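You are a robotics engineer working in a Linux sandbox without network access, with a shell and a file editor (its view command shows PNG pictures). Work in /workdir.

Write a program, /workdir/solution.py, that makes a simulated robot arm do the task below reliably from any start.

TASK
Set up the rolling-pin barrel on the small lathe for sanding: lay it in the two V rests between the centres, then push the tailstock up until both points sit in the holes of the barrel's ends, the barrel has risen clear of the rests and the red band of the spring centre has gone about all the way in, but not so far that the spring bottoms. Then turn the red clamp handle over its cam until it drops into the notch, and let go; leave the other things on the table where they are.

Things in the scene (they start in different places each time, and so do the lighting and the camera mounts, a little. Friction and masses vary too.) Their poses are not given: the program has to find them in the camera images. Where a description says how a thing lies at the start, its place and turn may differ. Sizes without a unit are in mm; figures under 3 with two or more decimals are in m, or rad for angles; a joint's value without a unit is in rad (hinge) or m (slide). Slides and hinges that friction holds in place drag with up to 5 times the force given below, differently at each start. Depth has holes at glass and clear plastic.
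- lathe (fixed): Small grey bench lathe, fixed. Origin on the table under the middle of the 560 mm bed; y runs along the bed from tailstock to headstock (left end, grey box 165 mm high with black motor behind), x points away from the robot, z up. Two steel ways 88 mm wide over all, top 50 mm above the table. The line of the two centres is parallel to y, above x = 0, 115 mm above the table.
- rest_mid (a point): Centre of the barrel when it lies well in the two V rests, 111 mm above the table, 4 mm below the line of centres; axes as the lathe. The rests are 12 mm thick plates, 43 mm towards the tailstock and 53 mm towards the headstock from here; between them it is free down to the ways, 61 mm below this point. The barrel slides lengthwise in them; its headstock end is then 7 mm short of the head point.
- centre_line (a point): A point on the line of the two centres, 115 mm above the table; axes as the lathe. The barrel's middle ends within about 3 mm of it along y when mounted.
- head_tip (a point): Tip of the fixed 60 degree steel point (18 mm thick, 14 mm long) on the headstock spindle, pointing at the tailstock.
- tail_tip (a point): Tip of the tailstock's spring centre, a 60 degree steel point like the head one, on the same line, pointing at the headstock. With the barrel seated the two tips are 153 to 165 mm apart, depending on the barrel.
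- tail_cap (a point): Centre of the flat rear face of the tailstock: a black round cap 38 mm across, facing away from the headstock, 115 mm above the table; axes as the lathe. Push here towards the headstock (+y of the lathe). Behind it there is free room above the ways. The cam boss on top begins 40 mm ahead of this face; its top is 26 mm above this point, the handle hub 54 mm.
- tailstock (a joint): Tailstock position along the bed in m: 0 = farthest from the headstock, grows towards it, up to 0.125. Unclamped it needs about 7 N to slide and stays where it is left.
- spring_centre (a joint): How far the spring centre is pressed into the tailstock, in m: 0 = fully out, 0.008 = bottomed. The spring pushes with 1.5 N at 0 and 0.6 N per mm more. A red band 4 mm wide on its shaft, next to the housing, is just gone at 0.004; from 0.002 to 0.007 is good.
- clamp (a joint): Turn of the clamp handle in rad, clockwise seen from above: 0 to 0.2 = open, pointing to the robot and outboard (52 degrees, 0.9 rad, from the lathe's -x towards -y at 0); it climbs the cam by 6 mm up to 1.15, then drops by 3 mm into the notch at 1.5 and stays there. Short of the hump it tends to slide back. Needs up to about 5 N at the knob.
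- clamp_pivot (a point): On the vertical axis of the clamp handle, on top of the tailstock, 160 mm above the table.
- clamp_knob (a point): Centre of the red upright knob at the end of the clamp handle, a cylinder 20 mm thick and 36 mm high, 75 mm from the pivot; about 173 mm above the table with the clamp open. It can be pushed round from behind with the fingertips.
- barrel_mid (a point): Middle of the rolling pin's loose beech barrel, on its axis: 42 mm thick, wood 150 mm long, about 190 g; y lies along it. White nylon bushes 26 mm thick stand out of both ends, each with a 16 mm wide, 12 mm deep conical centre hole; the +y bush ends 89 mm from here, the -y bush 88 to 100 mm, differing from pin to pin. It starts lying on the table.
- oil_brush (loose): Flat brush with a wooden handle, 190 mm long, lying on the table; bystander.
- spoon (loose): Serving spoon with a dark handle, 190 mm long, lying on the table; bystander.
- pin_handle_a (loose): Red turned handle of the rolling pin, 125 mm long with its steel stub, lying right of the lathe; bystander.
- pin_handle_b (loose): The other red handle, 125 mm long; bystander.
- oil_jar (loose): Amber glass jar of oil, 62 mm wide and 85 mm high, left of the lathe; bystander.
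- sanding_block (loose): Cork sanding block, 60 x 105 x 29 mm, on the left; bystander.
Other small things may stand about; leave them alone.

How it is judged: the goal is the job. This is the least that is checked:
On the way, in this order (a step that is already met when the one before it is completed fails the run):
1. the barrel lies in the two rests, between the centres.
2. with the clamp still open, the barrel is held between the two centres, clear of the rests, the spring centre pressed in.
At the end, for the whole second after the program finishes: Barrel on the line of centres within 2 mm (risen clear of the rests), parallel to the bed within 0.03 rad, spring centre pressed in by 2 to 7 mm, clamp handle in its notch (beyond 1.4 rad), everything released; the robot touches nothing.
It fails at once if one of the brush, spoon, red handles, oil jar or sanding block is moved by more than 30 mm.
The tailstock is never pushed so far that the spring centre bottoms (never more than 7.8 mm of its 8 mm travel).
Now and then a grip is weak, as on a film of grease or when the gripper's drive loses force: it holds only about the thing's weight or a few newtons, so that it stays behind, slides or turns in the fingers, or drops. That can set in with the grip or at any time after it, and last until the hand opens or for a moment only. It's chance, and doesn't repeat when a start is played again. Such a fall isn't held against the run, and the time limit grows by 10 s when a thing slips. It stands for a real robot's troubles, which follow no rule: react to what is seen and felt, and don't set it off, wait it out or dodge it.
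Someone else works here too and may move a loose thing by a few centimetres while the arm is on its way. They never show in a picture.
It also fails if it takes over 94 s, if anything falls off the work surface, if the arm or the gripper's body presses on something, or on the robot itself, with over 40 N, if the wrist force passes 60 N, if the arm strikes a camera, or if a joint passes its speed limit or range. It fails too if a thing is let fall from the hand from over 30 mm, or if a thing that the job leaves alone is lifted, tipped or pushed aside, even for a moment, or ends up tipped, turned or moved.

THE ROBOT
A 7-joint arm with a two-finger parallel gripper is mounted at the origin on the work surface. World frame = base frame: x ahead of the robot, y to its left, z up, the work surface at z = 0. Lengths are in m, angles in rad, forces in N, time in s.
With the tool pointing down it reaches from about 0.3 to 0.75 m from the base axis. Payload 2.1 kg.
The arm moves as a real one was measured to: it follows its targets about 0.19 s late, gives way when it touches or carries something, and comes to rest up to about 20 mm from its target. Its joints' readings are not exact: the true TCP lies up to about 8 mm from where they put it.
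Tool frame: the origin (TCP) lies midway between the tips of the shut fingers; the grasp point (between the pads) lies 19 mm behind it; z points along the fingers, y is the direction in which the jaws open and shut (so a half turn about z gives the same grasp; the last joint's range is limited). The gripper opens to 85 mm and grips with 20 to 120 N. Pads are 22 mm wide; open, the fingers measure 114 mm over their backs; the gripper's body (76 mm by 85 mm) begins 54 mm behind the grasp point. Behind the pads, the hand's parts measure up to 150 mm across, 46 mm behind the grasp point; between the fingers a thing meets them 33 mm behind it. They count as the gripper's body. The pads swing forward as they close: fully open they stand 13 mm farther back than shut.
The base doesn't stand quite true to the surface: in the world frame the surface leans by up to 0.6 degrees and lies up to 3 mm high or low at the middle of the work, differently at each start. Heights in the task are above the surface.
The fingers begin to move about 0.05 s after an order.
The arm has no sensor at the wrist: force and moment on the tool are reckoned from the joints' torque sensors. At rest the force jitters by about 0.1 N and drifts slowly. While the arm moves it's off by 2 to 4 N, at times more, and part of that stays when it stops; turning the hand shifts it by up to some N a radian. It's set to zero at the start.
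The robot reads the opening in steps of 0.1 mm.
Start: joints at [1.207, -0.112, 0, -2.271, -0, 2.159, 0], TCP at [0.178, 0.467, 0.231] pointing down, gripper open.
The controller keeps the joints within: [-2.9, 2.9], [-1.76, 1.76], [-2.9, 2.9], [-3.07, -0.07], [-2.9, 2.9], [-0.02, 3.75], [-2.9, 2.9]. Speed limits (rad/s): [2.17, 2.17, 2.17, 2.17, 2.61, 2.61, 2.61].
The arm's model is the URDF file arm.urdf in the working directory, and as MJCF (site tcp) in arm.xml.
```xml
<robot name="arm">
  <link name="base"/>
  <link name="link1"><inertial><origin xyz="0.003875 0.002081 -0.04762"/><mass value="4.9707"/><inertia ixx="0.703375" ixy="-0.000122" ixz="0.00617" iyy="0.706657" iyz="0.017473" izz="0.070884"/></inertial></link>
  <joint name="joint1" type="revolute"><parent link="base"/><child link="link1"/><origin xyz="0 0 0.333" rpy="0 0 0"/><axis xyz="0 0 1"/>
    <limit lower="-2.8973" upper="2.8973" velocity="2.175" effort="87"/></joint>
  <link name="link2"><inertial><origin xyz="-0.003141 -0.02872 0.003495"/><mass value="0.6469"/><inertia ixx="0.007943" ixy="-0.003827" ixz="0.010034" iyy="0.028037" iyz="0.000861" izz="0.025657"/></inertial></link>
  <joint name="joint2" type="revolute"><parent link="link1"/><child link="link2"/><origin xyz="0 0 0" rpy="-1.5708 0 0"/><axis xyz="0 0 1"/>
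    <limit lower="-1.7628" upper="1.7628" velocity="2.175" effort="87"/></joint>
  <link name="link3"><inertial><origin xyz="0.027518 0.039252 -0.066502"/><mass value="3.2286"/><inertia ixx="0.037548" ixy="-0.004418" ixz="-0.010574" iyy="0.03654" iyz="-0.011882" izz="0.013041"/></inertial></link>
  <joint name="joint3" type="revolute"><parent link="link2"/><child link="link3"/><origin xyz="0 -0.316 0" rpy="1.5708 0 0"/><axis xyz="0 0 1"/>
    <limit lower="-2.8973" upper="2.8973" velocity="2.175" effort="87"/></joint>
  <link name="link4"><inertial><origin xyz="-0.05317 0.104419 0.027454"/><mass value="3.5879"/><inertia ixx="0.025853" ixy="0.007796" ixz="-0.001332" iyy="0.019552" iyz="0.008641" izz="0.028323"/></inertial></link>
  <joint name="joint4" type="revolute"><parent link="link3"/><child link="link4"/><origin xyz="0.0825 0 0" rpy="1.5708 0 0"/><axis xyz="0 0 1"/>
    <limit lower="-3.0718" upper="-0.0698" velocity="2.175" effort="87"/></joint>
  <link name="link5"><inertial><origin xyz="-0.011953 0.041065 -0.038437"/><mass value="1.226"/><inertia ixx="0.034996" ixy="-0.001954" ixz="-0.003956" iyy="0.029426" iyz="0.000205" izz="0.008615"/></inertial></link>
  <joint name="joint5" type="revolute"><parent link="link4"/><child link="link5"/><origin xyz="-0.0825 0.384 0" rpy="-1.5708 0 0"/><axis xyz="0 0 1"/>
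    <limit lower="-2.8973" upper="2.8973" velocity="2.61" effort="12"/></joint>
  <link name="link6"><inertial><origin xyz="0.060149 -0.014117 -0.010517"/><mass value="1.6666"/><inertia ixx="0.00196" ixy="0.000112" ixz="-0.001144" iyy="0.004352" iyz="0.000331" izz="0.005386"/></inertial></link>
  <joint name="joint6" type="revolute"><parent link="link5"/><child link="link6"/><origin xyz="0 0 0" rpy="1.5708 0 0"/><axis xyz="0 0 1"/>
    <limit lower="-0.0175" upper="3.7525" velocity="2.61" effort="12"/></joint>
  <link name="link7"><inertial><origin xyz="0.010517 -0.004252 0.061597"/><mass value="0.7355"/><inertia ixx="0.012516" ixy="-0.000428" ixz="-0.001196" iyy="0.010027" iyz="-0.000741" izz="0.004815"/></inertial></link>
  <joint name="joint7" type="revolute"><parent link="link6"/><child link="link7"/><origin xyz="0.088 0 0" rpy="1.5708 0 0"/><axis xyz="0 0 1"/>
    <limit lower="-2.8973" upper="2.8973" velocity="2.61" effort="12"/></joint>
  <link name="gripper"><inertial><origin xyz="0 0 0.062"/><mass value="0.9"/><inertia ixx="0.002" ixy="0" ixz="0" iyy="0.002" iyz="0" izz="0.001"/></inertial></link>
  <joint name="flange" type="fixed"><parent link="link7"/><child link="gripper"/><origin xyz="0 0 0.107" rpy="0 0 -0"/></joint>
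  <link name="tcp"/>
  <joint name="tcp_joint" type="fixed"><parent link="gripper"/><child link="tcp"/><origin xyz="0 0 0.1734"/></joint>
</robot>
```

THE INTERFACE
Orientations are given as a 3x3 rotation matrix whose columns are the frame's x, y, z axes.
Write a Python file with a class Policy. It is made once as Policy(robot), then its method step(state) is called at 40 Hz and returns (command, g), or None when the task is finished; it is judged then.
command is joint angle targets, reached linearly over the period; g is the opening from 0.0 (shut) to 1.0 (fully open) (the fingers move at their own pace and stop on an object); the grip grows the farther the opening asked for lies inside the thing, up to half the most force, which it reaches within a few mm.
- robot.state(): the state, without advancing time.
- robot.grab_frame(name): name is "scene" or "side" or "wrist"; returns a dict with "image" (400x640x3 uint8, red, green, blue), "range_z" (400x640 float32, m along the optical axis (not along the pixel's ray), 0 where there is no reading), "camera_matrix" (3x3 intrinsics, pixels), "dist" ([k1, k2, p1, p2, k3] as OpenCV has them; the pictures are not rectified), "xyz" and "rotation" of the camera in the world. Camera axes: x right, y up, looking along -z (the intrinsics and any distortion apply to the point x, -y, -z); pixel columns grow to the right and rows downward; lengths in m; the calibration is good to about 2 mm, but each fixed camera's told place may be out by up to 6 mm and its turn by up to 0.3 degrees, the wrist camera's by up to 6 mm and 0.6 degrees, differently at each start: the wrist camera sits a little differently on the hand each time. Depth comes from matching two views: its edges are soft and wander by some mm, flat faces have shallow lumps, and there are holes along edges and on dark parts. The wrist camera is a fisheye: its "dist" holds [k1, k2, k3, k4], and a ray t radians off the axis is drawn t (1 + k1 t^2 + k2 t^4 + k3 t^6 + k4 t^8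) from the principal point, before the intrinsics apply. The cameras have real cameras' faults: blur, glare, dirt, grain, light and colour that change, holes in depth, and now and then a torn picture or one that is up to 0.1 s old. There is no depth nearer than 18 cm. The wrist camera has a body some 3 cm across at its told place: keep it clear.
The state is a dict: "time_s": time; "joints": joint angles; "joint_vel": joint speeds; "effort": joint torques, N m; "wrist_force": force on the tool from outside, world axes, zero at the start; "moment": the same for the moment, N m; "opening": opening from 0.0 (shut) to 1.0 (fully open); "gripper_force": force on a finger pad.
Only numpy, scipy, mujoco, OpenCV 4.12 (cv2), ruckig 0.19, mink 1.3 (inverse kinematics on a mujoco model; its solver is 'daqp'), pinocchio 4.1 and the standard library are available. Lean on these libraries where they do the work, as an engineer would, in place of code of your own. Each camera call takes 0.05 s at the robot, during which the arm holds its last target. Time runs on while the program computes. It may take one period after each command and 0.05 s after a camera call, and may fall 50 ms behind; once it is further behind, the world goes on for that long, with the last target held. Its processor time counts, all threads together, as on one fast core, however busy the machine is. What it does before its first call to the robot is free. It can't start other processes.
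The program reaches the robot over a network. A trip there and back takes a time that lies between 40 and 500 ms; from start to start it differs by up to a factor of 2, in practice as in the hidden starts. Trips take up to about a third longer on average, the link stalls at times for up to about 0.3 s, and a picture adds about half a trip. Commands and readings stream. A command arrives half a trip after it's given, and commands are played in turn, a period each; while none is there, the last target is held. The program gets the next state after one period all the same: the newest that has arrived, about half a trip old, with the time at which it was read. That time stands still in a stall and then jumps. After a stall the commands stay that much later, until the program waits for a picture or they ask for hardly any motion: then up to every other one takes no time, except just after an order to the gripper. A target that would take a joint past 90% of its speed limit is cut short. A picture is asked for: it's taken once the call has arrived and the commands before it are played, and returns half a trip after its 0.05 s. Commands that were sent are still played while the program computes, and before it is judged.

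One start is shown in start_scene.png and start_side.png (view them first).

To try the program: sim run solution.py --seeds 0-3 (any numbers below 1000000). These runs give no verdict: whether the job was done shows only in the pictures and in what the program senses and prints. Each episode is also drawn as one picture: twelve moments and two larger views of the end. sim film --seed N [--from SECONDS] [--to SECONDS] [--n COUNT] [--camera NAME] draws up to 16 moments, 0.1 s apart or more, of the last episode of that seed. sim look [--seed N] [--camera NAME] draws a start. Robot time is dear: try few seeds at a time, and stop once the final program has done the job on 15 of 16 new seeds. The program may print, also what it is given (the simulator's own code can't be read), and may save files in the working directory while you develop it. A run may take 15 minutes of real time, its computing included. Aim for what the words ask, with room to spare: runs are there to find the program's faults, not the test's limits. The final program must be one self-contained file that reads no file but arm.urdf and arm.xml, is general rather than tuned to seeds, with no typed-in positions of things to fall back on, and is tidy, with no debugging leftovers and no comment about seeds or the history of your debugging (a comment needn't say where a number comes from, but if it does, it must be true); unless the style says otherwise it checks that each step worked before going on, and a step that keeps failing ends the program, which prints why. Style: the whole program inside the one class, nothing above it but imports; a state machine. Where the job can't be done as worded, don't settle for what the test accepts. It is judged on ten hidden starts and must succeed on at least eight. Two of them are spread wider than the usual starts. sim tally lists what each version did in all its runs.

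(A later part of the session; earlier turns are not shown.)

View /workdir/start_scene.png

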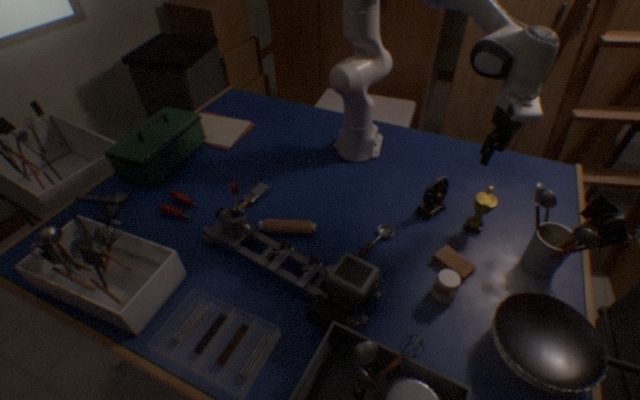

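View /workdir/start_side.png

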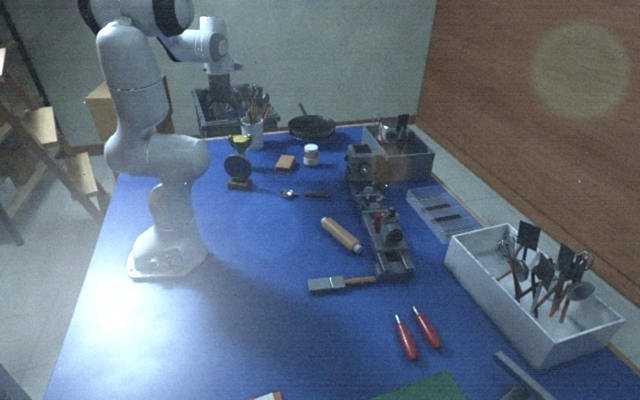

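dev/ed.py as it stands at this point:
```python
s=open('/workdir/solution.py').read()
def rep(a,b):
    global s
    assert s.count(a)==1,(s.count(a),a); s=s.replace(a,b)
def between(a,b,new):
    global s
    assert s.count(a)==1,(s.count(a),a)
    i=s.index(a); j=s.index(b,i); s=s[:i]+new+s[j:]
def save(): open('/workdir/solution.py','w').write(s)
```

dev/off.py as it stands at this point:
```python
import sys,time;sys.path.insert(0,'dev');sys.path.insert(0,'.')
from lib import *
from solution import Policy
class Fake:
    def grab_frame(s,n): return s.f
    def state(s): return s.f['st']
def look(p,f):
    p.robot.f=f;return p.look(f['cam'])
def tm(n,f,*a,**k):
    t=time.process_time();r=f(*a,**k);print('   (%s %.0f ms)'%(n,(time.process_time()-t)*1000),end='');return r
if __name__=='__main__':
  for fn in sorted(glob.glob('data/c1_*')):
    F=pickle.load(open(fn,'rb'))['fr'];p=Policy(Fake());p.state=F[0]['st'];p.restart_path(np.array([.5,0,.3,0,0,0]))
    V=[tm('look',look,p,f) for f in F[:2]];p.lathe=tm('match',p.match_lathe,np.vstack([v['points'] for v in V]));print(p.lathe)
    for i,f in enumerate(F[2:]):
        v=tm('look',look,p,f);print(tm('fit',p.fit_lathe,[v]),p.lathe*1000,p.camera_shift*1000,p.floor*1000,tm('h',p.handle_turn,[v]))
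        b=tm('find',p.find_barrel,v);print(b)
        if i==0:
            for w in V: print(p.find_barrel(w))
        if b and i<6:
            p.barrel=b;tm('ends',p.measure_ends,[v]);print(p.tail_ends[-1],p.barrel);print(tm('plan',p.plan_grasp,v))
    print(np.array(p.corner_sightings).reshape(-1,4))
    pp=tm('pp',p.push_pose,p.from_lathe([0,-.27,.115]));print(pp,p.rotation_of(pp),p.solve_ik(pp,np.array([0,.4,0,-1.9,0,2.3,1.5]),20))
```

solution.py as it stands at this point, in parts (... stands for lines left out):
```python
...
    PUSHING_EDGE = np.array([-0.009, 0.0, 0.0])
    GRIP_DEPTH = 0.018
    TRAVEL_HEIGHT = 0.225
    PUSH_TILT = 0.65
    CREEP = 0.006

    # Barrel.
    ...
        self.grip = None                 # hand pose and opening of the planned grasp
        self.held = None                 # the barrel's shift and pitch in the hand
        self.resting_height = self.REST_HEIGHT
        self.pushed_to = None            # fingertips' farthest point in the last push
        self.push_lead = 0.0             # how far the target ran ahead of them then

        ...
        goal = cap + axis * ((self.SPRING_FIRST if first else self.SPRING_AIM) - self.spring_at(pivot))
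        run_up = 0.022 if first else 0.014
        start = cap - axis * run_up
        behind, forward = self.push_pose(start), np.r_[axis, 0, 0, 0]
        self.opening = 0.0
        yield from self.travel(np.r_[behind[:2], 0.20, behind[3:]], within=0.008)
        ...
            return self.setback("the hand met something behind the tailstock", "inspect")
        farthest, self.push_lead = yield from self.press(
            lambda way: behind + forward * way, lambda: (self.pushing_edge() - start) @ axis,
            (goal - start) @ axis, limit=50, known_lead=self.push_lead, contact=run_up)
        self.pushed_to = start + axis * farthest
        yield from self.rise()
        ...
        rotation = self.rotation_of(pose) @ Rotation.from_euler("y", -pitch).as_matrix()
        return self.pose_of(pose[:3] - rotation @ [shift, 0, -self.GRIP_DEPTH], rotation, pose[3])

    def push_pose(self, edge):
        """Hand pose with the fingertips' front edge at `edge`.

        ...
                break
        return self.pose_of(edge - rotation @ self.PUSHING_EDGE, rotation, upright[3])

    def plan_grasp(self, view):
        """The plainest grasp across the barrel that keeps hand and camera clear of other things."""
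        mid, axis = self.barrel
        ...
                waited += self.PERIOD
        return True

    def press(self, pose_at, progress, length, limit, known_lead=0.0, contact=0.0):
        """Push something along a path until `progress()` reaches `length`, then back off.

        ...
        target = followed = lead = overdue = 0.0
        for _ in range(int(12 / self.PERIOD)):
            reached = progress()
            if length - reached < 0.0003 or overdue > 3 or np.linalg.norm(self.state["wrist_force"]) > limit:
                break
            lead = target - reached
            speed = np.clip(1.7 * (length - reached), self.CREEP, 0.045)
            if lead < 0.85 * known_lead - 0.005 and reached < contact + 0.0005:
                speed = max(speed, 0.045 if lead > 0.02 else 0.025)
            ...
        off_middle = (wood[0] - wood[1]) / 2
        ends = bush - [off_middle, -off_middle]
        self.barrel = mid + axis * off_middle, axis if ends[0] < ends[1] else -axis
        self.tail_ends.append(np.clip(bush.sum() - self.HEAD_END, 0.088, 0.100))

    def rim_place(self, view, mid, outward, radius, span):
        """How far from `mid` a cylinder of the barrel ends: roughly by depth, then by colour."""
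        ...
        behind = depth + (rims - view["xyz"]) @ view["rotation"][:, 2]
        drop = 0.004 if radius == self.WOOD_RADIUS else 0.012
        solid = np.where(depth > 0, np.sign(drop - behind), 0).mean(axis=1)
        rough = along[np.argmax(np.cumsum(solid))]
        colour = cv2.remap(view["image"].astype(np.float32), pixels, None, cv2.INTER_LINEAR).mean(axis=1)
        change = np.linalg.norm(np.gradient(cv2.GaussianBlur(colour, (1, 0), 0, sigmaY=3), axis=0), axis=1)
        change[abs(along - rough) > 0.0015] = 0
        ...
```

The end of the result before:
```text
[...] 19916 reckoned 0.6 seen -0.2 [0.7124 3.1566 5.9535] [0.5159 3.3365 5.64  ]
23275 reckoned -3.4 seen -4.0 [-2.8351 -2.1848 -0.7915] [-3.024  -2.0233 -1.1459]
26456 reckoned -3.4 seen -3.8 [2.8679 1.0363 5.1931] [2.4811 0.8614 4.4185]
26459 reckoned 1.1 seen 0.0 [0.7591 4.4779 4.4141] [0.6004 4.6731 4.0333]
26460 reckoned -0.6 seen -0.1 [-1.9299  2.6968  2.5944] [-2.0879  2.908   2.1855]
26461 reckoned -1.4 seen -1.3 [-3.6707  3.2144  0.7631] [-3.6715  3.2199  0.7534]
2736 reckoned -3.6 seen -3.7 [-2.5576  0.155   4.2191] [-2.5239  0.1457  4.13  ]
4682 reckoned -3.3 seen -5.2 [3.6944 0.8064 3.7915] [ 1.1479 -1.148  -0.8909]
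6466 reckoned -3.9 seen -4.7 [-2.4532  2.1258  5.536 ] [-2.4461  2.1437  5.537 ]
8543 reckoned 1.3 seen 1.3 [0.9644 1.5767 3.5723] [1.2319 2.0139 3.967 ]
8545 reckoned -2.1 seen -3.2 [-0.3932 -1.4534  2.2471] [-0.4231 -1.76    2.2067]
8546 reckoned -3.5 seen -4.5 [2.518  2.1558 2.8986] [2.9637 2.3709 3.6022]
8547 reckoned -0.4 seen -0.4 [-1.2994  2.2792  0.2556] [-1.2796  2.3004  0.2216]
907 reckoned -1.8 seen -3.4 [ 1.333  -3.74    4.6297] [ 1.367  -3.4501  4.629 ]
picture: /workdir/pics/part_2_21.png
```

```bash
cd /workdir; export OMP_NUM_THREADS=1; python - <<'E'
import sys;sys.path.insert(0,'dev')
from ed import *
rep("limit, known_lead=0.0, contact=0.0):","limit, braking=1.5, known_lead=0.0, contact=0.0):")
rep("np.clip(1.7 * (length - reached)","np.clip(braking * (length - reached)")
rep("overdue > 3 or","overdue > 5 or")
rep("limit=50, known_lead=self.push_lead, contact=run_up)","limit=50, braking=0.9 if first else 1.4, known_lead=self.push_lead, contact=run_up)")
rep("    PUSH_TILT = 0.65\n","    PUSH_STANCES = [(0.65, 0.0), (0.65, 0.15), (0.65, 0.3), (0.6, 0.45), (0.52, 0.6)]  # lean back, lean in\n")
between("    def push_pose(","    def plan_grasp",'''    def push_pose(self, edge, stance):
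        """Hand pose with the fingertips' front edge at `edge`."""
        upright = self.over_lathe([0, 0, 0], yaw=-np.pi / 2)
        rotation = self.rotation_of(upright) @ Rotation.from_euler("YX", [-stance[0], stance[1]]).as_matrix()
        return self.pose_of(edge - rotation @ self.PUSHING_EDGE, rotation, upright[3])

    def choose_stance(self, edge):
        """Lean back to clear the knob, and towards the robot as far as reach and clutter demand."""
        for stance in self.PUSH_STANCES:
            poses = [self.push_pose(edge + [0, 0, up], stance) for up in (0, 0.09)]
            if all(self.reachable(pose) and self.hand_is_clear(self.clutter, pose, 0, 0.025) for pose in poses):
                break
        return stance

''')
rep("""        behind, forward = self.push_pose(start), np.r_""","""        if first:
            self.stance = self.choose_stance(start)
        behind, forward = self.push_pose(start, self.stance), np.r_""")
rep("""        self.pushed_to = None  ""","""        self.stance = None               # how the hand leans for pushing
        self.pushed_to = None  """)
rep("""        rough = along[np.argmax(np.cumsum(solid))]
""","""        total = np.cumsum(solid)
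        past_gap = np.maximum.accumulate(np.maximum.accumulate(total) - total) > 10
        rough = along[np.argmax(total[~past_gap])]
""")
rep("""        self.tail_ends.append(np.clip(bush.sum() - self.HEAD_END, 0.088, 0.100))
""","""        if mid[2] < 0.03 or not self.tail_ends:
            self.tail_ends.append(np.clip(bush.sum() - self.HEAD_END, 0.088, 0.100))
""")
save()
E
python dev/len.py | cut -c1-100; python - <<'E'
import sys;sys.path.insert(0,'/workdir/dev')
from off import *
p=Policy(Fake());p.clutter=np.zeros((0,3))
for x,y,a in((.65,-.1,.3),(.7,-.1,.3),(.68,-.06,.2),(.65,-.03,.14)):
    p.lathe=np.array([x,y,a,-.2]);e=p.from_lathe([0,-.29,.115]);s=p.choose_stance(e);print(s,p.reachable(p.push_pose(e+[0,0,.09],s),-.4),p.ik.q)
E
cat solution.py; awk 'length>120' solution.py | wc -l
```

```text
 14807 depth [94.2 94.8 94.6] colour [94.8 94.8 94.8] contrast [22.3 29.6] head 88.4 | inspect 95.9 
 14808 depth [99.2 99.  98.4] colour [98.6 98.6 98.6] contrast [23.8 20.8] head 88.8 | inspect 99.6 
 14810 depth [91.8 91.4 91.4] colour [91.6 91.8 91.8] contrast [11.5 26.2] head 88.0 | inspect 93.0 
 19915 depth [90.2 90.6 89.8] colour [90.2 90.6 90.6] contrast [20.7 17.2] head 88.0 | inspect 90.9 
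 19916 depth [92.6 92.6 93.2] colour [93.2 93.4 93.6] contrast [27.6 16.8] head 89.0 | inspect 94.0 
 23275 depth [87.  87.2 87. ] colour [87.8 87.8 87.8] contrast [17.  33.9] head 87.8 | inspect 89.2 
 26456 depth [96. 96. 95.] colour [97. 97. 97.] contrast [25.4 17.6] head 88.8 | inspect 96.0 wood 1
 26459 depth [95.  95.  95.8] colour [96.  96.  95.8] contrast [33.9  6.5] head 88.6 | inspect 96.9 
 26460 depth [95.6 94.6 95.2] colour [96.  95.8 96. ] contrast [19.5 19.9] head 88.6 | inspect 97.0 
 26461 depth [94.8 95.  95. ] colour [94.8 95.  94.8] contrast [18.8 26.8] head 88.2 | inspect 96.2 
  2736 depth [98.4 98.  98.6] colour [99. 99. 99.] contrast [23.2 27.5] head 88.2 | inspect 100.0 wo
  4682 depth [93.8 94.  94. ] colour [94.4 94.4 94.4] contrast [32.  30.2] head 87.6 | inspect 95.8 
  6466 depth [94.6 94.8 94.8] colour [94.4 94.2 94.2] contrast [21.1 26.2] head 88.4 | inspect 95.6 
  8543 depth [95.  95.  94.8] colour [95.4 95.4 95.4] contrast [29.4 20. ] head 87.8 | inspect 95.8 
  8545 depth [94.4 94.6 94.8] colour [95.2 95.2 95.2] contrast [17.4 19. ] head 87.8 | inspect 96.3 
  8546 depth [91.2 91.  91.2] colour [91.  91.2 91.2] contrast [18.3 16.6] head 88.2 | inspect 92.5 
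  8547 depth [91.8 90.6 91. ] colour [91.2 91.4 91.4] contrast [18.3 15.6] head 88.0 | inspect 92.5 
   907 depth [90.2 89.8 90.2] colour [90.6 90.4 90.2] contrast [34.6 12.9] head 88.8 | inspect 91.2 
(0.52, 0.6) False [-0.7189  1.2601  0.0139 -0.3837  0.7446  1.5741  0.6894]
(0.52, 0.6) False [-0.7219  1.3148  0.1842 -0.3138  0.5779  1.635   0.7605]
(0.52, 0.6) True [-0.6639  0.963   0.     -0.9078  0.8057  1.8381  0.6337]
(0.6, 0.45) True [-0.6696  0.8313  0.     -1.1001  0.7466  1.7706  0.6861]
import collections
import itertools

import cv2
import mink
import mujoco
import numpy as np
import ruckig
from scipy import fft
from scipy.optimize import least_squares
from scipy.spatial import cKDTree
from scipy.spatial.transform import Rotation


class Policy:
    """Mounts the rolling-pin barrel between the centres of the lathe and clamps the tailstock.

    A state machine: each state is a generator that yields once per control period and returns
    the name of the next state.

        locate -> survey -> hover -> grasp -> carry -> lay -> inspect -> done
                                                     inspect <-> push, inspect <-> clamp

    A barrel that is lost or lies badly leads back to survey. A step that keeps failing raises
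    RuntimeError, which ends the program with the reason printed.

    Heights are above the table. A hand pose is [x, y, z, yaw, tilt about x, tilt about y].
    The lathe frame used here has its origin on the table under rest_mid.
    """

    PERIOD = 0.025
    TRIES = {"locate": 3, "survey": 8, "hover": 9, "grasp": 5, "carry": 6, "lay": 5,
             "inspect": 12, "push": 5, "clamp": 3}

    # Arm and hand.
    JOINT_OFFSETS = np.array([0, 0.0075, 0, 0, 0.0103, 0, 0])  # true minus read, from camera views
    # The arm behaves as springs and dampers in its joints and at its flange, with joint friction.
    JOINT_SPRINGS, FLANGE_SPRINGS = np.diag([40, 30, 50, 25, 35, 25, 10]), np.diag([400] * 3 + [15] * 3)
    JOINT_DAMPERS, FLANGE_DAMPERS = np.diag([4, 6, 5, 5, 3, 2, 1]), np.diag([37] * 3 + [2] * 3)
    JOINT_FRICTION = np.array([0.7, 1.25, 0.45, 0.95, 0.75, 0.85, 0.38])
    JOINT_BIAS = np.array([-0.1, -1.95, -0.1, 0.86, 0.17, 0.1, 0.06])
    TRIM_RATE = 1.5
    DOWN = np.diag([1.0, -1.0, -1.0])
    STROKE = 0.085
    OPEN_TIP_CORNERS = np.array([[-0.009, 0.0425, -0.013], [-0.009, -0.0507, -0.013]])
    PUSHING_EDGE = np.array([-0.009, 0.0, 0.0])
    GRIP_DEPTH = 0.018
    TRAVEL_HEIGHT = 0.225
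    PUSH_STANCES = [(0.65, 0.0), (0.65, 0.15), (0.65, 0.3), (0.6, 0.45), (0.52, 0.6)]  # lean back, lean in
    CREEP = 0.006

    # Barrel.
    WEIGHT = 1.9
    WOOD_RADIUS, WOOD_END = 0.021, 0.075
    BUSH_RADIUS, HEAD_END, HOLE_DEPTH = 0.013, 0.089, 0.012

    # Lathe. CAP and TAIL_TIP are along the bed from the clamp's pivot.
    REST_HEIGHT, CENTRE_HEIGHT, HEAD_TIP = 0.111, 0.115, 0.096
    CAP, TAIL_TIP = -0.066, 0.0495
    LAY_AT = -0.004
    SPRING_FIRST, SPRING_AIM, SPRING_LEAST, SPRING_MOST = -0.004, 0.0045, 0.0033, 0.007
    KNOB_ARM, KNOB_RADIUS, HANDLE_ZERO, NOTCH = 0.075, 0.010, np.pi + 0.9, 1.5

    # Surfaces the depth camera sees, in mm. Boxes: x0 x1 y0 y1 z0 z1 rounding, mirrored in x.
    # Cylinders: from, to, radius; SHAFTS lie on the line of centres, POSTS on the clamp's pivot.
    BED_BOXES = np.array([[21.8, 44, -310, 250, 20, 49.8, 0], [-45.5, 45.5, -54.2, -31.8, 40, 58, 0],
                          [-45.5, 45.5, 41.8, 64.2, 40, 58, 0], [-15.3, 15.3, -49, -37.5, 50, 84.5, 0],
                          [-15.3, 15.3, 47, 58.5, 50, 84.5, 0], [-30, 30, -103, -87, 20, 45, 0],
                          [-30, 30, 77, 94, 20, 45, 0], [-46.5, 46.5, 132.9, 233, 48, 166.3, 16.5]]) / 1000
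    BED_SHAFTS = np.array([[113, 140, 16.8], [127.2, 140, 23.5], [230, 246, 40], [230, 252, 12]]) / 1000
    TAIL_BOXES = np.array([[-47, 47, -54.7, 17.8, 48.5, 64, 4.7], [-24, 24, -50, 9.7, 50, 113.8, 6.6]]) / 1000
    TAIL_SHAFTS = np.array([[-51.4, 22.9, 20.6], [-65.8, -40, 18.6]]) / 1000
    TAIL_POSTS = np.array([[119, 141, 26.7], [130, 163, 11.8]]) / 1000
    MAP_SIZE, MAP_CELL = 216, 0.006
    SURVEY_SPOTS = [[-0.06, -0.04, 0.30], [0.04, -0.12, 0.28], [-0.06, 0.1, 0.30], [-0.12, -0.18, 0.30]]

    def __init__(self, robot):
        self.robot = robot
        cv2.setNumThreads(1)
        self.model = mujoco.MjModel.from_xml_path("arm.xml")
        self.data = mujoco.MjData(self.model)
        self.tcp_task = mink.FrameTask("tcp", "site", position_cost=1.0, orientation_cost=0.5)
        self.elbow_task = mink.PostureTask(self.model, cost=[0, 0, 0.02, 0, 0, 0, 0])
        self.elbow_task.set_target(np.zeros(7))
        self.limits = [mink.ConfigurationLimit(self.model)]
        self.ik = mink.Configuration(self.model)
        self.planner = ruckig.Ruckig(6, self.PERIOD)
        self.path, self.path_out = ruckig.InputParameter(6), ruckig.OutputParameter(6)
        self.path.synchronization = ruckig.Synchronization.Phase
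        self.path.max_acceleration = [1.0, 1.0, 1.0, 4.0, 2.5, 2.5]
        self.path.max_jerk = [6.0, 6.0, 6.0, 25.0, 15.0, 15.0]
        self.random = np.random.default_rng(0)

        self.state = None
        self.stale = False
        self.joints = None               # joint angles of the reference
        self.joint_speed = np.zeros(7)
        self.opening = 1.0
        self.load = np.zeros(3)          # force the hand is to exert
        self.sliding = np.zeros(7)       # direction in which each joint last moved, -1 to 1
        self.yielding = np.eye(3)        # how far the TCP gives way per newton
        self.trim = np.zeros(6)          # added to the reference to cancel what error is left
        self.trim_axes = np.eye(6)       # directions in which the trim is being learnt
        self.recent = collections.deque(maxlen=20)

        self.plans = self.lathe_plans()
        lattice = np.mgrid[-0.05:0.05:0.004, -0.31:0.26:0.004, 0.03:0.17:0.004].reshape(3, -1).T
        self.bed_surface = lattice[abs(self.parts_distance(lattice, self.BED_BOXES, self.BED_SHAFTS)) < 0.002]
        self.rays = {}
        self.corner_sightings = []
        self.camera_shift = np.zeros(3)  # error of the wrist camera's told place, tool frame
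        self.floor = 0.0                 # height of the table in the arm's own reckoning
        self.lathe = None                # x, y, yaw, and the pivot's place along the bed
        self.turn = 0.0                  # of the clamp handle
        self.clutter = None              # points of tall things away from the lathe
        self.tall_things = np.zeros((0, 3))
        self.barrel = None               # middle, and axis towards the short bush
        self.tail_ends = []              # measurements of middle to end of the long bush
        self.grip = None                 # hand pose and opening of the planned grasp
        self.held = None                 # the barrel's shift and pitch in the hand
        self.resting_height = self.REST_HEIGHT
        self.stance = None               # how the hand leans for pushing
        self.pushed_to = None            # fingertips' farthest point in the last push
        self.push_lead = 0.0             # how far the target ran ahead of them then

        self.tries = collections.Counter()
        self.fruitless_searches = 0
        self.trouble = "no reason noted"
        self.machine = self.run()

    # ------------------------------------------------------------------ state machine

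    def step(self, state):
        first = self.state is None
        self.stale = not first and state["time_s"] <= self.state["time_s"]
        self.state = state
        if first:
            self.joints = state["joints"] + self.JOINT_OFFSETS
            self.restart_path(self.pose_of(*self.fk(self.joints), near_yaw=state["joints"][0]))
        try:
            next(self.machine)
        except StopIteration:
            return None
        except RuntimeError as why:
            print(f"Giving up: {why}")
            return None
        return self.servo(), self.opening

    def run(self):
        name = "locate"
        while name != "done":
            self.tries[name] += 1
            if self.tries[name] > self.TRIES[name]:
                raise RuntimeError(f"step '{name}' keeps failing; last trouble: {self.trouble}")
            name = yield from getattr(self, name)()

    def setback(self, trouble, then):
        self.trouble = trouble
        print(f"{self.state['time_s']:.1f} s: {trouble}")
        return then

    # ------------------------------------------------------------------ states

    def locate(self):
        """Find the lathe roughly with the fixed cameras."""
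        yield
        self.look()
        points = np.vstack([self.look(name)["points"] for name in ("scene", "side")])
        self.lathe = self.match_lathe(points)
        if self.lathe is None:
            return self.setback("the fixed cameras show no lathe", "locate")
        ceiling = np.where(points[:, 0] > 0.5, 0.4, 0.2)  # nearer and higher is the arm itself
        points = self.thin(points[(points[:, 2] > 0.06) & (points[:, 2] < ceiling)], 0.008)
        x, y, _ = self.to_lathe(points).T
        self.clutter = points[(abs(x) > 0.09) | (abs(y + 0.03) > 0.32)]
        return "survey"

    def survey(self):
        """From high up, measure the lathe and find the barrel."""
        self.opening = 1.0
        spot = self.SURVEY_SPOTS[self.fruitless_searches % len(self.SURVEY_SPOTS)]
        yield from self.travel(self.over_lathe(spot), within=0.015)
        views = yield from self.look_when_still(2)
        if not self.fit_lathe(views):
            return self.setback("the lathe does not fit its model", "locate")
        self.barrel = self.find_barrel(views[-1])
        for name in ("side", "scene"):
            self.barrel = self.barrel or self.find_barrel(self.look(name))
        if self.barrel is None:
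            self.fruitless_searches += 1
            return self.setback("no barrel in sight", "survey")
        points = self.without_barrel(views[-1]["points"])
        self.tall_things = np.vstack([self.thin(points[points[:, 2] > 0.045], 0.006),
                                      self.from_lathe(self.bed_surface), self.without_barrel(self.clutter)])
        if self.tries["lay"] and self.lies_well(*self.on_lathe([self.barrel])):
            return "inspect"
        self.grip = self.plan_grasp(views[-1])
        if self.grip is None:
            self.fruitless_searches += 1
            return self.setback("no room to grasp the barrel", "survey")
        return "hover"

    def hover(self):
        """Look at the barrel from close by; it may have been moved or still be rolling."""
        mid, yaw = self.barrel[0], self.grip[0][3]
        spot = mid + [0.05 * np.cos(yaw), 0.05 * np.sin(yaw), 0.13]
        for place in (spot, mid):
            spot[2] = max(spot[2], self.highest_near(place, 0.09) - 0.025, self.highest_near(place, 0.07) + 0.015)
        yield from self.travel(np.r_[spot, yaw, 0, 0], within=0.012)
        views = yield from self.look_when_still(3)
        sightings = [self.find_barrel(view, near=mid) for view in views]
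        sightings = [sighting for sighting in sightings if sighting is not None]
        if len(sightings) < 2:
            return self.setback("the barrel is not where it was", "survey")
        self.barrel = sightings[-1]
        moved = np.linalg.norm(self.barrel[0] - mid) > 0.02
        rolling = np.linalg.norm(np.cross(sightings[0][0] - self.barrel[0], self.barrel[1])) > 0.003
        if not (moved or rolling):
            self.measure_ends(views)
        self.grip = self.plan_grasp(views[-1])
        if self.grip is None:
            return self.setback("no room to grasp the barrel", "survey")
        if moved or rolling:
            return self.setback("the barrel has moved", "hover")
        return "grasp"

    def grasp(self):
        """Come down along the fingers, close them and lift the same way."""
        pose, width = self.grip
        self.opening = width / self.STROKE
        free = ((yield from self.move(self.approach(self.reference()[2]), 0.2, within=0.005))
                and (yield from self.move(self.approach(self.barrel[0][2] + 0.068), 0.12, within=0.004, limit=8)))
        if free and not self.barrel_in_place((yield from self.look_when_still(1))[0]):
            yield from self.withdraw()
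            return self.setback("the barrel has moved", "hover")
        if not (free and (yield from self.move(pose, 0.08, within=0.0025, limit=8))):
            yield from self.withdraw()
            return self.setback("the hand met something on the way to the barrel", "hover")
        yield from self.set_fingers(0.0)
        if not self.holding():
            yield from self.set_fingers(width / self.STROKE)
            yield from self.withdraw()
            return self.setback("the fingers did not close on the barrel", "hover")

        self.load = np.array([0, 0, self.WEIGHT])
        lifted = yield from self.move(self.approach(self.TRAVEL_HEIGHT), 0.25, within=0.01, carrying=True)
        if lifted and (yield from self.check_grip()):
            return "carry"
        if self.holding():
            yield from self.set_down()
            return self.setback("the barrel did not come up straight", "hover")
        self.opening, self.load = width / self.STROKE, np.zeros(3)
        yield from self.withdraw()
< truncated lines 276-837 >
...e):
        x, y, yaw = (self.lathe if lathe is None else lathe)[:3]
        return (points - np.array([x, y, 0])) @ Rotation.from_euler("z", yaw).as_matrix()

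    def from_lathe(self, point):
        return Rotation.from_euler("z", self.lathe[2]).apply(point) + [*self.lathe[:2], 0]

    def bed_axis(self):
        return np.array([-np.sin(self.lathe[2]), np.cos(self.lathe[2]), 0])

    @staticmethod
    def box_distance(x, y, z, box):
        a, b, c = (np.maximum(box[2 * i] - w, w - box[2 * i + 1]) + box[6] for i, w in enumerate((x, y, z)))
        outside = np.sqrt(np.maximum(a, 0) ** 2 + np.maximum(b, 0) ** 2 + np.maximum(c, 0) ** 2)
        return outside + np.minimum(np.maximum(np.maximum(a, b), c), 0) - box[6]

    @staticmethod
    def cylinder_distance(radial, along, cylinder):
        a, b = radial - cylinder[2], np.maximum(cylinder[0] - along, along - cylinder[1])
        return np.sqrt(np.maximum(a, 0) ** 2 + np.maximum(b, 0) ** 2) + np.minimum(np.maximum(a, b), 0)

    def parts_distance(self, points, boxes, shafts, posts=()):
        x, y, z = abs(points[:, 0]), points[:, 1], points[:, 2]
        off_centres, off_pivot = np.hypot(x, z - self.CENTRE_HEIGHT), np.hypot(x, y)
        return np.min([self.box_distance(x, y, z, box) for box in boxes]
                      + [self.cylinder_distance(off_centres, y, shaft) for shaft in shafts]
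                      + [self.cylinder_distance(off_pivot, z, post) for post in posts], axis=0)

    def tailstock_distance(self, local, pivot):
        return self.parts_distance(local - [0, pivot, 0], self.TAIL_BOXES, self.TAIL_SHAFTS, self.TAIL_POSTS)

    def lathe_distance(self, points, lathe):
        local = self.to_lathe(points, lathe)
        return np.minimum(self.parts_distance(local, self.BED_BOXES, self.BED_SHAFTS),
                          self.tailstock_distance(local, lathe[3]))

    def lathe_plans(self):
        """Spectra of the lathe's plan at each yaw, for the layers ways, headstock and table."""
        offsets = fft.fftfreq(self.MAP_SIZE) * self.MAP_SIZE * self.MAP_CELL
        u, v = np.meshgrid(offsets, offsets, indexing="ij")
        plans = {}
        for yaw in np.arange(-0.9, 0.9, 0.03):
            x, y = u * np.cos(yaw) + v * np.sin(yaw), v * np.cos(yaw) - u * np.sin(yaw)
            ways = (abs(abs(x) - 0.033) < 0.011) & (y > -0.31) & (y < 0.133)
            head = (abs(x) < 0.044) & (abs(y - 0.181) < 0.046)
            flanks = (abs(abs(x) - 0.06) < 0.008) & (y > -0.26) & (y < 0.1)
            plan = np.array([1.0 * ways - flanks, head, -1.0 * (ways | head)]) / (ways.sum() + head.sum())
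            plans[yaw] = fft.rfft2(plan.astype(np.float32)).conj()
        return plans

    def match_lathe(self, points):
        """Slide and turn the lathe's plan over a height map of the table."""
        corner = np.array([0, -self.MAP_SIZE * self.MAP_CELL / 2])
        cells = np.floor((points[:, :2] - corner) / self.MAP_CELL).astype(int)
        inside = ((cells >= 0) & (cells < self.MAP_SIZE)).all(axis=1) & (points[:, 2] < 0.2)
        height = np.full((self.MAP_SIZE, self.MAP_SIZE), -1, np.float32)
        np.maximum.at(height, tuple(cells[inside].T), points[inside, 2])
        layers = fft.rfft2(np.float32([abs(height - 0.055) < 0.012, abs(height - 0.165) < 0.008, abs(height) < 0.02]))
        best, lathe = 0.2, None
        for yaw, plan in self.plans.items():
            score = fft.irfft2((layers * plan).sum(axis=0))
            place = np.unravel_index(np.argmax(score), score.shape)
            if score[place] > best:
                best, lathe = score[place], np.r_[corner + (np.array(place) + 0.5) * self.MAP_CELL, yaw, 0]
        return lathe

    def fit_lathe(self, views):
        """Refine the lathe's pose and the tailstock's place. False if the fit is poor."""
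        points = np.vstack([view["points"] for view in views])
        local = self.to_lathe(points)
        near = (abs(local[:, 0]) < 0.065) & (abs(local[:, 1] + 0.03) < 0.3) & (abs(local[:, 2] - 0.103) < 0.07)
        near &= (local[:, 2] < 0.1425) | (local[:, 1] > 0.1)  # not the clamp handle, which moves
        points, local = points[near], local[near]
        upper = self.thin(local[local[:, 2] > 0.07], 0.006)
        lathe = self.lathe.copy()
        lathe[3] = max(np.arange(-0.23, -0.06, 0.003),
                       key=lambda pivot: np.count_nonzero(abs(self.tailstock_distance(upper, pivot)) < 0.003))
        for band, scale, most in ((0.012, 0.003, 1500), (0.003, 0.001, 8000)):
            close = points[abs(self.lathe_distance(points, lathe)) < band]
            if len(close) < 500:
                return False
            sample = self.random.permutation(close)[:most]
            lathe = least_squares(lambda guess: self.lathe_distance(sample, guess), lathe, loss="cauchy",
                                  f_scale=scale, x_scale=[1, 1, 5, 1], xtol=2e-5, max_nfev=12).x
        on_tailstock = abs(self.tailstock_distance(self.to_lathe(close, lathe), lathe[3])) < 0.002
        if len(close) < 0.5 * len(points) or on_tailstock.sum() < 100:
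            return False
        self.lathe = lathe
        return True

    def handle_turn(self, views):
        """Turn of the clamp handle, from its rod and knob; None if they are not seen."""
        local = self.to_lathe(np.vstack([view["grid"][view["smooth"] & (view["grid"][..., 2] > 0.153)]
                                         for view in views])) - [0, self.lathe[3], 0]
        reach = np.hypot(local[:, 0], local[:, 1])
        x, y, z = local[(reach > 0.028) & (reach < 0.09) & (local[:, 2] < 0.205)].T
        if len(x) < 30:
            return None

        def misfit(guess):
            angle, height = self.HANDLE_ZERO - guess[0], z - guess[1]
            out, across = x * np.cos(angle) + y * np.sin(angle), y * np.cos(angle) - x * np.sin(angle)
            rod = np.hypot(across, height - 0.157 - 0.075 * out) - 0.0045
            knob = self.cylinder_distance(np.hypot(out - self.KNOB_ARM, across), height, (0.155, 0.191, self.KNOB_RADIUS))
            return np.minimum(rod, knob)

        rough = self.HANDLE_ZERO - np.median(np.arctan2(y, x) % (2 * np.pi))
        return least_squares(misfit, [rough, 0.002], loss="cauchy", f_scale=0.001, x_scale=[15, 1]).x[0]

    # ------------------------------------------------------------------ seeing the barrel

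    @staticmethod
    def around_axis(points, mid, axis):
        """Distance of points from a line, and their place along it."""
        along = (points - mid) @ axis
        return np.sqrt(np.maximum(((points - mid) ** 2).sum(axis=-1) - along ** 2, 0)), along

    def without_barrel(self, points):
        radial, along = self.around_axis(points, *self.barrel)
        return points[(radial > self.WOOD_RADIUS + 0.007) | (abs(along) > 0.11)]

    def find_barrel(self, view, near=None):
        """Middle and axis of the barrel, however it lies, or None.

        Stepping one radius inward from every surface point gathers the barrel's on a line.
        """
        grid = view["grid"]
        wanted = (cv2.erode(view["smooth"].astype(np.uint8), None) > 0) & (grid[..., 2] > 0.012) & (grid[..., 2] < 0.2)
        if near is None:
            wanted &= abs(np.hypot(grid[..., 0], grid[..., 1]) - 0.52) < 0.33
        else:
            wanted &= np.hypot(grid[..., 0] - near[0], grid[..., 1] - near[1]) < 0.16
        v, u = np.nonzero(wanted[2:-2, 2:-2])
        keep = self.one_per_cell(grid[v + 2, u + 2], 0.003)
        v, u = v[keep] + 2, u[keep] + 2
        keep = self.lathe_distance(grid[v, u], self.lathe) > 0.004
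        v, u = v[keep], u[keep]
        if len(v) < 100:
            return None
        soft = cv2.blur(grid, (3, 3))
        points = soft[v, u].astype(float)
        inward = np.cross(soft[v, u + 2] - soft[v, u - 2], soft[v + 2, u] - soft[v - 2, u])
        cores = points + self.WOOD_RADIUS * inward / (np.linalg.norm(inward, axis=1, keepdims=True) + 1e-12)
        crowd = cKDTree(cores).query_ball_point(cores, 0.005, return_length=True)
        cores = cores[np.argsort(-crowd)[:1500]]

        for _ in range(3):
            a, b = cores[self.random.integers(len(cores), size=(2, 1500))]
            length = np.linalg.norm(a - b, axis=1)
            lines = [((a[i] + b[i]) / 2, (a[i] - b[i]) / length[i])
                     for i in np.nonzero(abs(length - 0.1) < 0.05)[0][:120]]
            if not lines:
                return None
            members = [(radial < 0.004) & (abs(along) < 0.09)
                       for radial, along in (self.around_axis(cores, *line) for line in lines)]
            best = np.argmax(np.sum(members, axis=1))
            barrel = self.fit_barrel(points, *lines[best])
            if barrel is not None:
                return barrel
            cores = cores[~members[best]]
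        return None

    def fit_barrel(self, points, mid, axis):
        """Refine a guess at the barrel's wood; None if the points there are not such a cylinder."""
        across = np.linalg.svd([axis])[2][1:]

        def line(change):
            turned = axis + change[2:4] @ across
            return mid + change[:2] @ across, turned / np.linalg.norm(turned)

        def misfit(change, near):
            return self.around_axis(near, *line(change))[0] - self.WOOD_RADIUS - change[4:].sum()

        radial, along = self.around_axis(points, mid, axis)
        near = points[(radial < self.WOOD_RADIUS + 0.006) & (abs(along) < 0.07)]
        if len(near) < 100:
            return None
        free, fixed = (least_squares(misfit, np.zeros(count), loss="cauchy", f_scale=0.001, max_nfev=20,
                                     x_scale=[0.005, 0.005, 0.07, 0.07, 0.005][:count], args=(near,))
                       for count in (5, 4))
        if abs(free.x[4]) > 0.004 or np.median(abs(fixed.fun)) > 0.0012:
            return None
        mid, axis = line(fixed.x)
        radial, along = self.around_axis(points, mid, axis)
        along = np.sort(along[abs(radial - self.WOOD_RADIUS) < 0.002])
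        runs = np.split(along, np.nonzero(np.diff(along) > 0.012)[0] + 1)
        low, high = np.percentile(max(runs, key=len), [1, 99])
        mid = mid + axis * (low + high) / 2
        return (mid, axis) if 0.1 < high - low < 0.165 and mid[2] > 0.014 else None

    def measure_ends(self, views):
        """Find the barrel's exact middle, which bush is the short one and how long the other is."""
        mid, axis = self.barrel
        wood, bush = np.median([[[self.rim_place(view, mid, sign * axis, radius, span) for sign in (1, -1)]
                                 for radius, span in ((self.WOOD_RADIUS, (0.065, 0.085)),
                                                      (self.BUSH_RADIUS, (0.081, 0.109)))]
                                for view in views], axis=0)
        off_middle = (wood[0] - wood[1]) / 2
        ends = bush - [off_middle, -off_middle]
        self.barrel = mid + axis * off_middle, axis if ends[0] < ends[1] else -axis
        if mid[2] < 0.03 or not self.tail_ends:
            self.tail_ends.append(np.clip(bush.sum() - self.HEAD_END, 0.088, 0.100))

    def rim_place(self, view, mid, outward, radius, span):
        """How far from `mid` a cylinder of the barrel ends: roughly by depth, then by colour."""
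        up = view["xyz"] - mid
        up -= outward * (up @ outward)
        up /= np.linalg.norm(up)
        angles = np.linspace(-0.8, 0.8, 17)
        arc = radius * (np.outer(np.cos(angles), up) + np.outer(np.sin(angles), np.cross(up, outward)))
        along = np.arange(*span, 0.0002)
        rims = mid + along[:, None, None] * outward + arc
        pixels = self.project(view, rims).astype(np.float32)
        depth = cv2.remap(view["range_z"], pixels, None, cv2.INTER_NEAREST)
        behind = depth + (rims - view["xyz"]) @ view["rotation"][:, 2]
        drop = 0.004 if radius == self.WOOD_RADIUS else 0.012
        solid = np.where(depth > 0, np.sign(drop - behind), 0).mean(axis=1)
        total = np.cumsum(solid)
        past_gap = np.maximum.accumulate(np.maximum.accumulate(total) - total) > 10
        rough = along[np.argmax(total[~past_gap])]
        colour = cv2.remap(view["image"].astype(np.float32), pixels, None, cv2.INTER_LINEAR).mean(axis=1)
        change = np.linalg.norm(np.gradient(cv2.GaussianBlur(colour, (1, 0), 0, sigmaY=3), axis=0), axis=1)
        change[abs(along - rough) > 0.0015] = 0
        return along[np.argmax(change)] if change.max() > 0.8 else rough

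    def barrel_in_place(self, view):
        """Whether the depth still shows the barrel's crest where it was measured."""
        mid, axis = self.barrel
        up = np.cross(axis, np.cross(view["xyz"] - mid, axis))
        crest = mid + np.outer(np.linspace(-0.055, 0.055, 45), axis) + up * self.WOOD_RADIUS / np.linalg.norm(up)
        depth = cv2.remap(view["range_z"], np.float32([self.project(view, crest)]), None, cv2.INTER_NEAREST)[0]
        behind = (depth + (crest - view["xyz"]) @ view["rotation"][:, 2])[depth > 0]
        return len(behind) < 5 or np.median(abs(behind)) < 0.005

    def barrel_in_hand(self, view):
        """The held barrel's shift along the hand's x, sinking along its z, and pitch; or None.

        The barrel is too near for depth: the rays along the right edge of its hole graze it.
        """
        mount = view["in_hand"]
        hole = cv2.morphologyEx((view["range_z"] == 0).astype(np.uint8), cv2.MORPH_OPEN, np.ones((3, 61)))
        column = int(self.project(mount, np.array([[-0.05, 0, -self.GRIP_DEPTH]]))[0, 0])
        top = 222 - np.argmin(np.r_[hole[222:2:-1, column], 0])
        if top > 190:
            return None
        rows = np.arange(top + 1, 222, 2)
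        edge = column + np.argmin(hole[rows, column:], axis=1)
        rays = np.vstack([self.rays["wrist"][rows, edge], self.rays["wrist"][top, column]]) @ mount["rotation"].T
        samples = mount["xyz"] + np.arange(0.06, 0.18, 0.002)[:, None, None] * rays
        end = self.HEAD_END if self.camera_end_is_head(self.grip[0]) else np.median(self.tail_ends)

        def misfit(guess):
            shift, sunk, pitch = guess
            radial, along = self.around_axis(samples, np.array([shift, 0, sunk - self.GRIP_DEPTH]),
                                             np.array([-np.cos(pitch), 0, np.sin(pitch)]))
            gaps = np.minimum(self.cylinder_distance(radial, along, (-0.1, self.WOOD_END, self.WOOD_RADIUS)),
                              self.cylinder_distance(radial, along, (0, end, self.BUSH_RADIUS))).min(axis=0)
            return np.r_[gaps[:-1], 5 * min(gaps[-1], 0), 0.15 * sunk]

        rough = min(np.arange(-0.06, 0.06, 0.003), key=lambda shift: np.minimum(abs(misfit([shift, 0, 0])), 0.006).sum())
        fit = least_squares(lambda change: misfit(change + [rough, 0, 0]), np.zeros(3), loss="cauchy",
                            f_scale=0.001, x_scale=[0.003, 0.003, 0.04], max_nfev=20)
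        return fit.x + [rough, 0, 0] if np.median(abs(fit.fun)) < 0.001 else None
3
```

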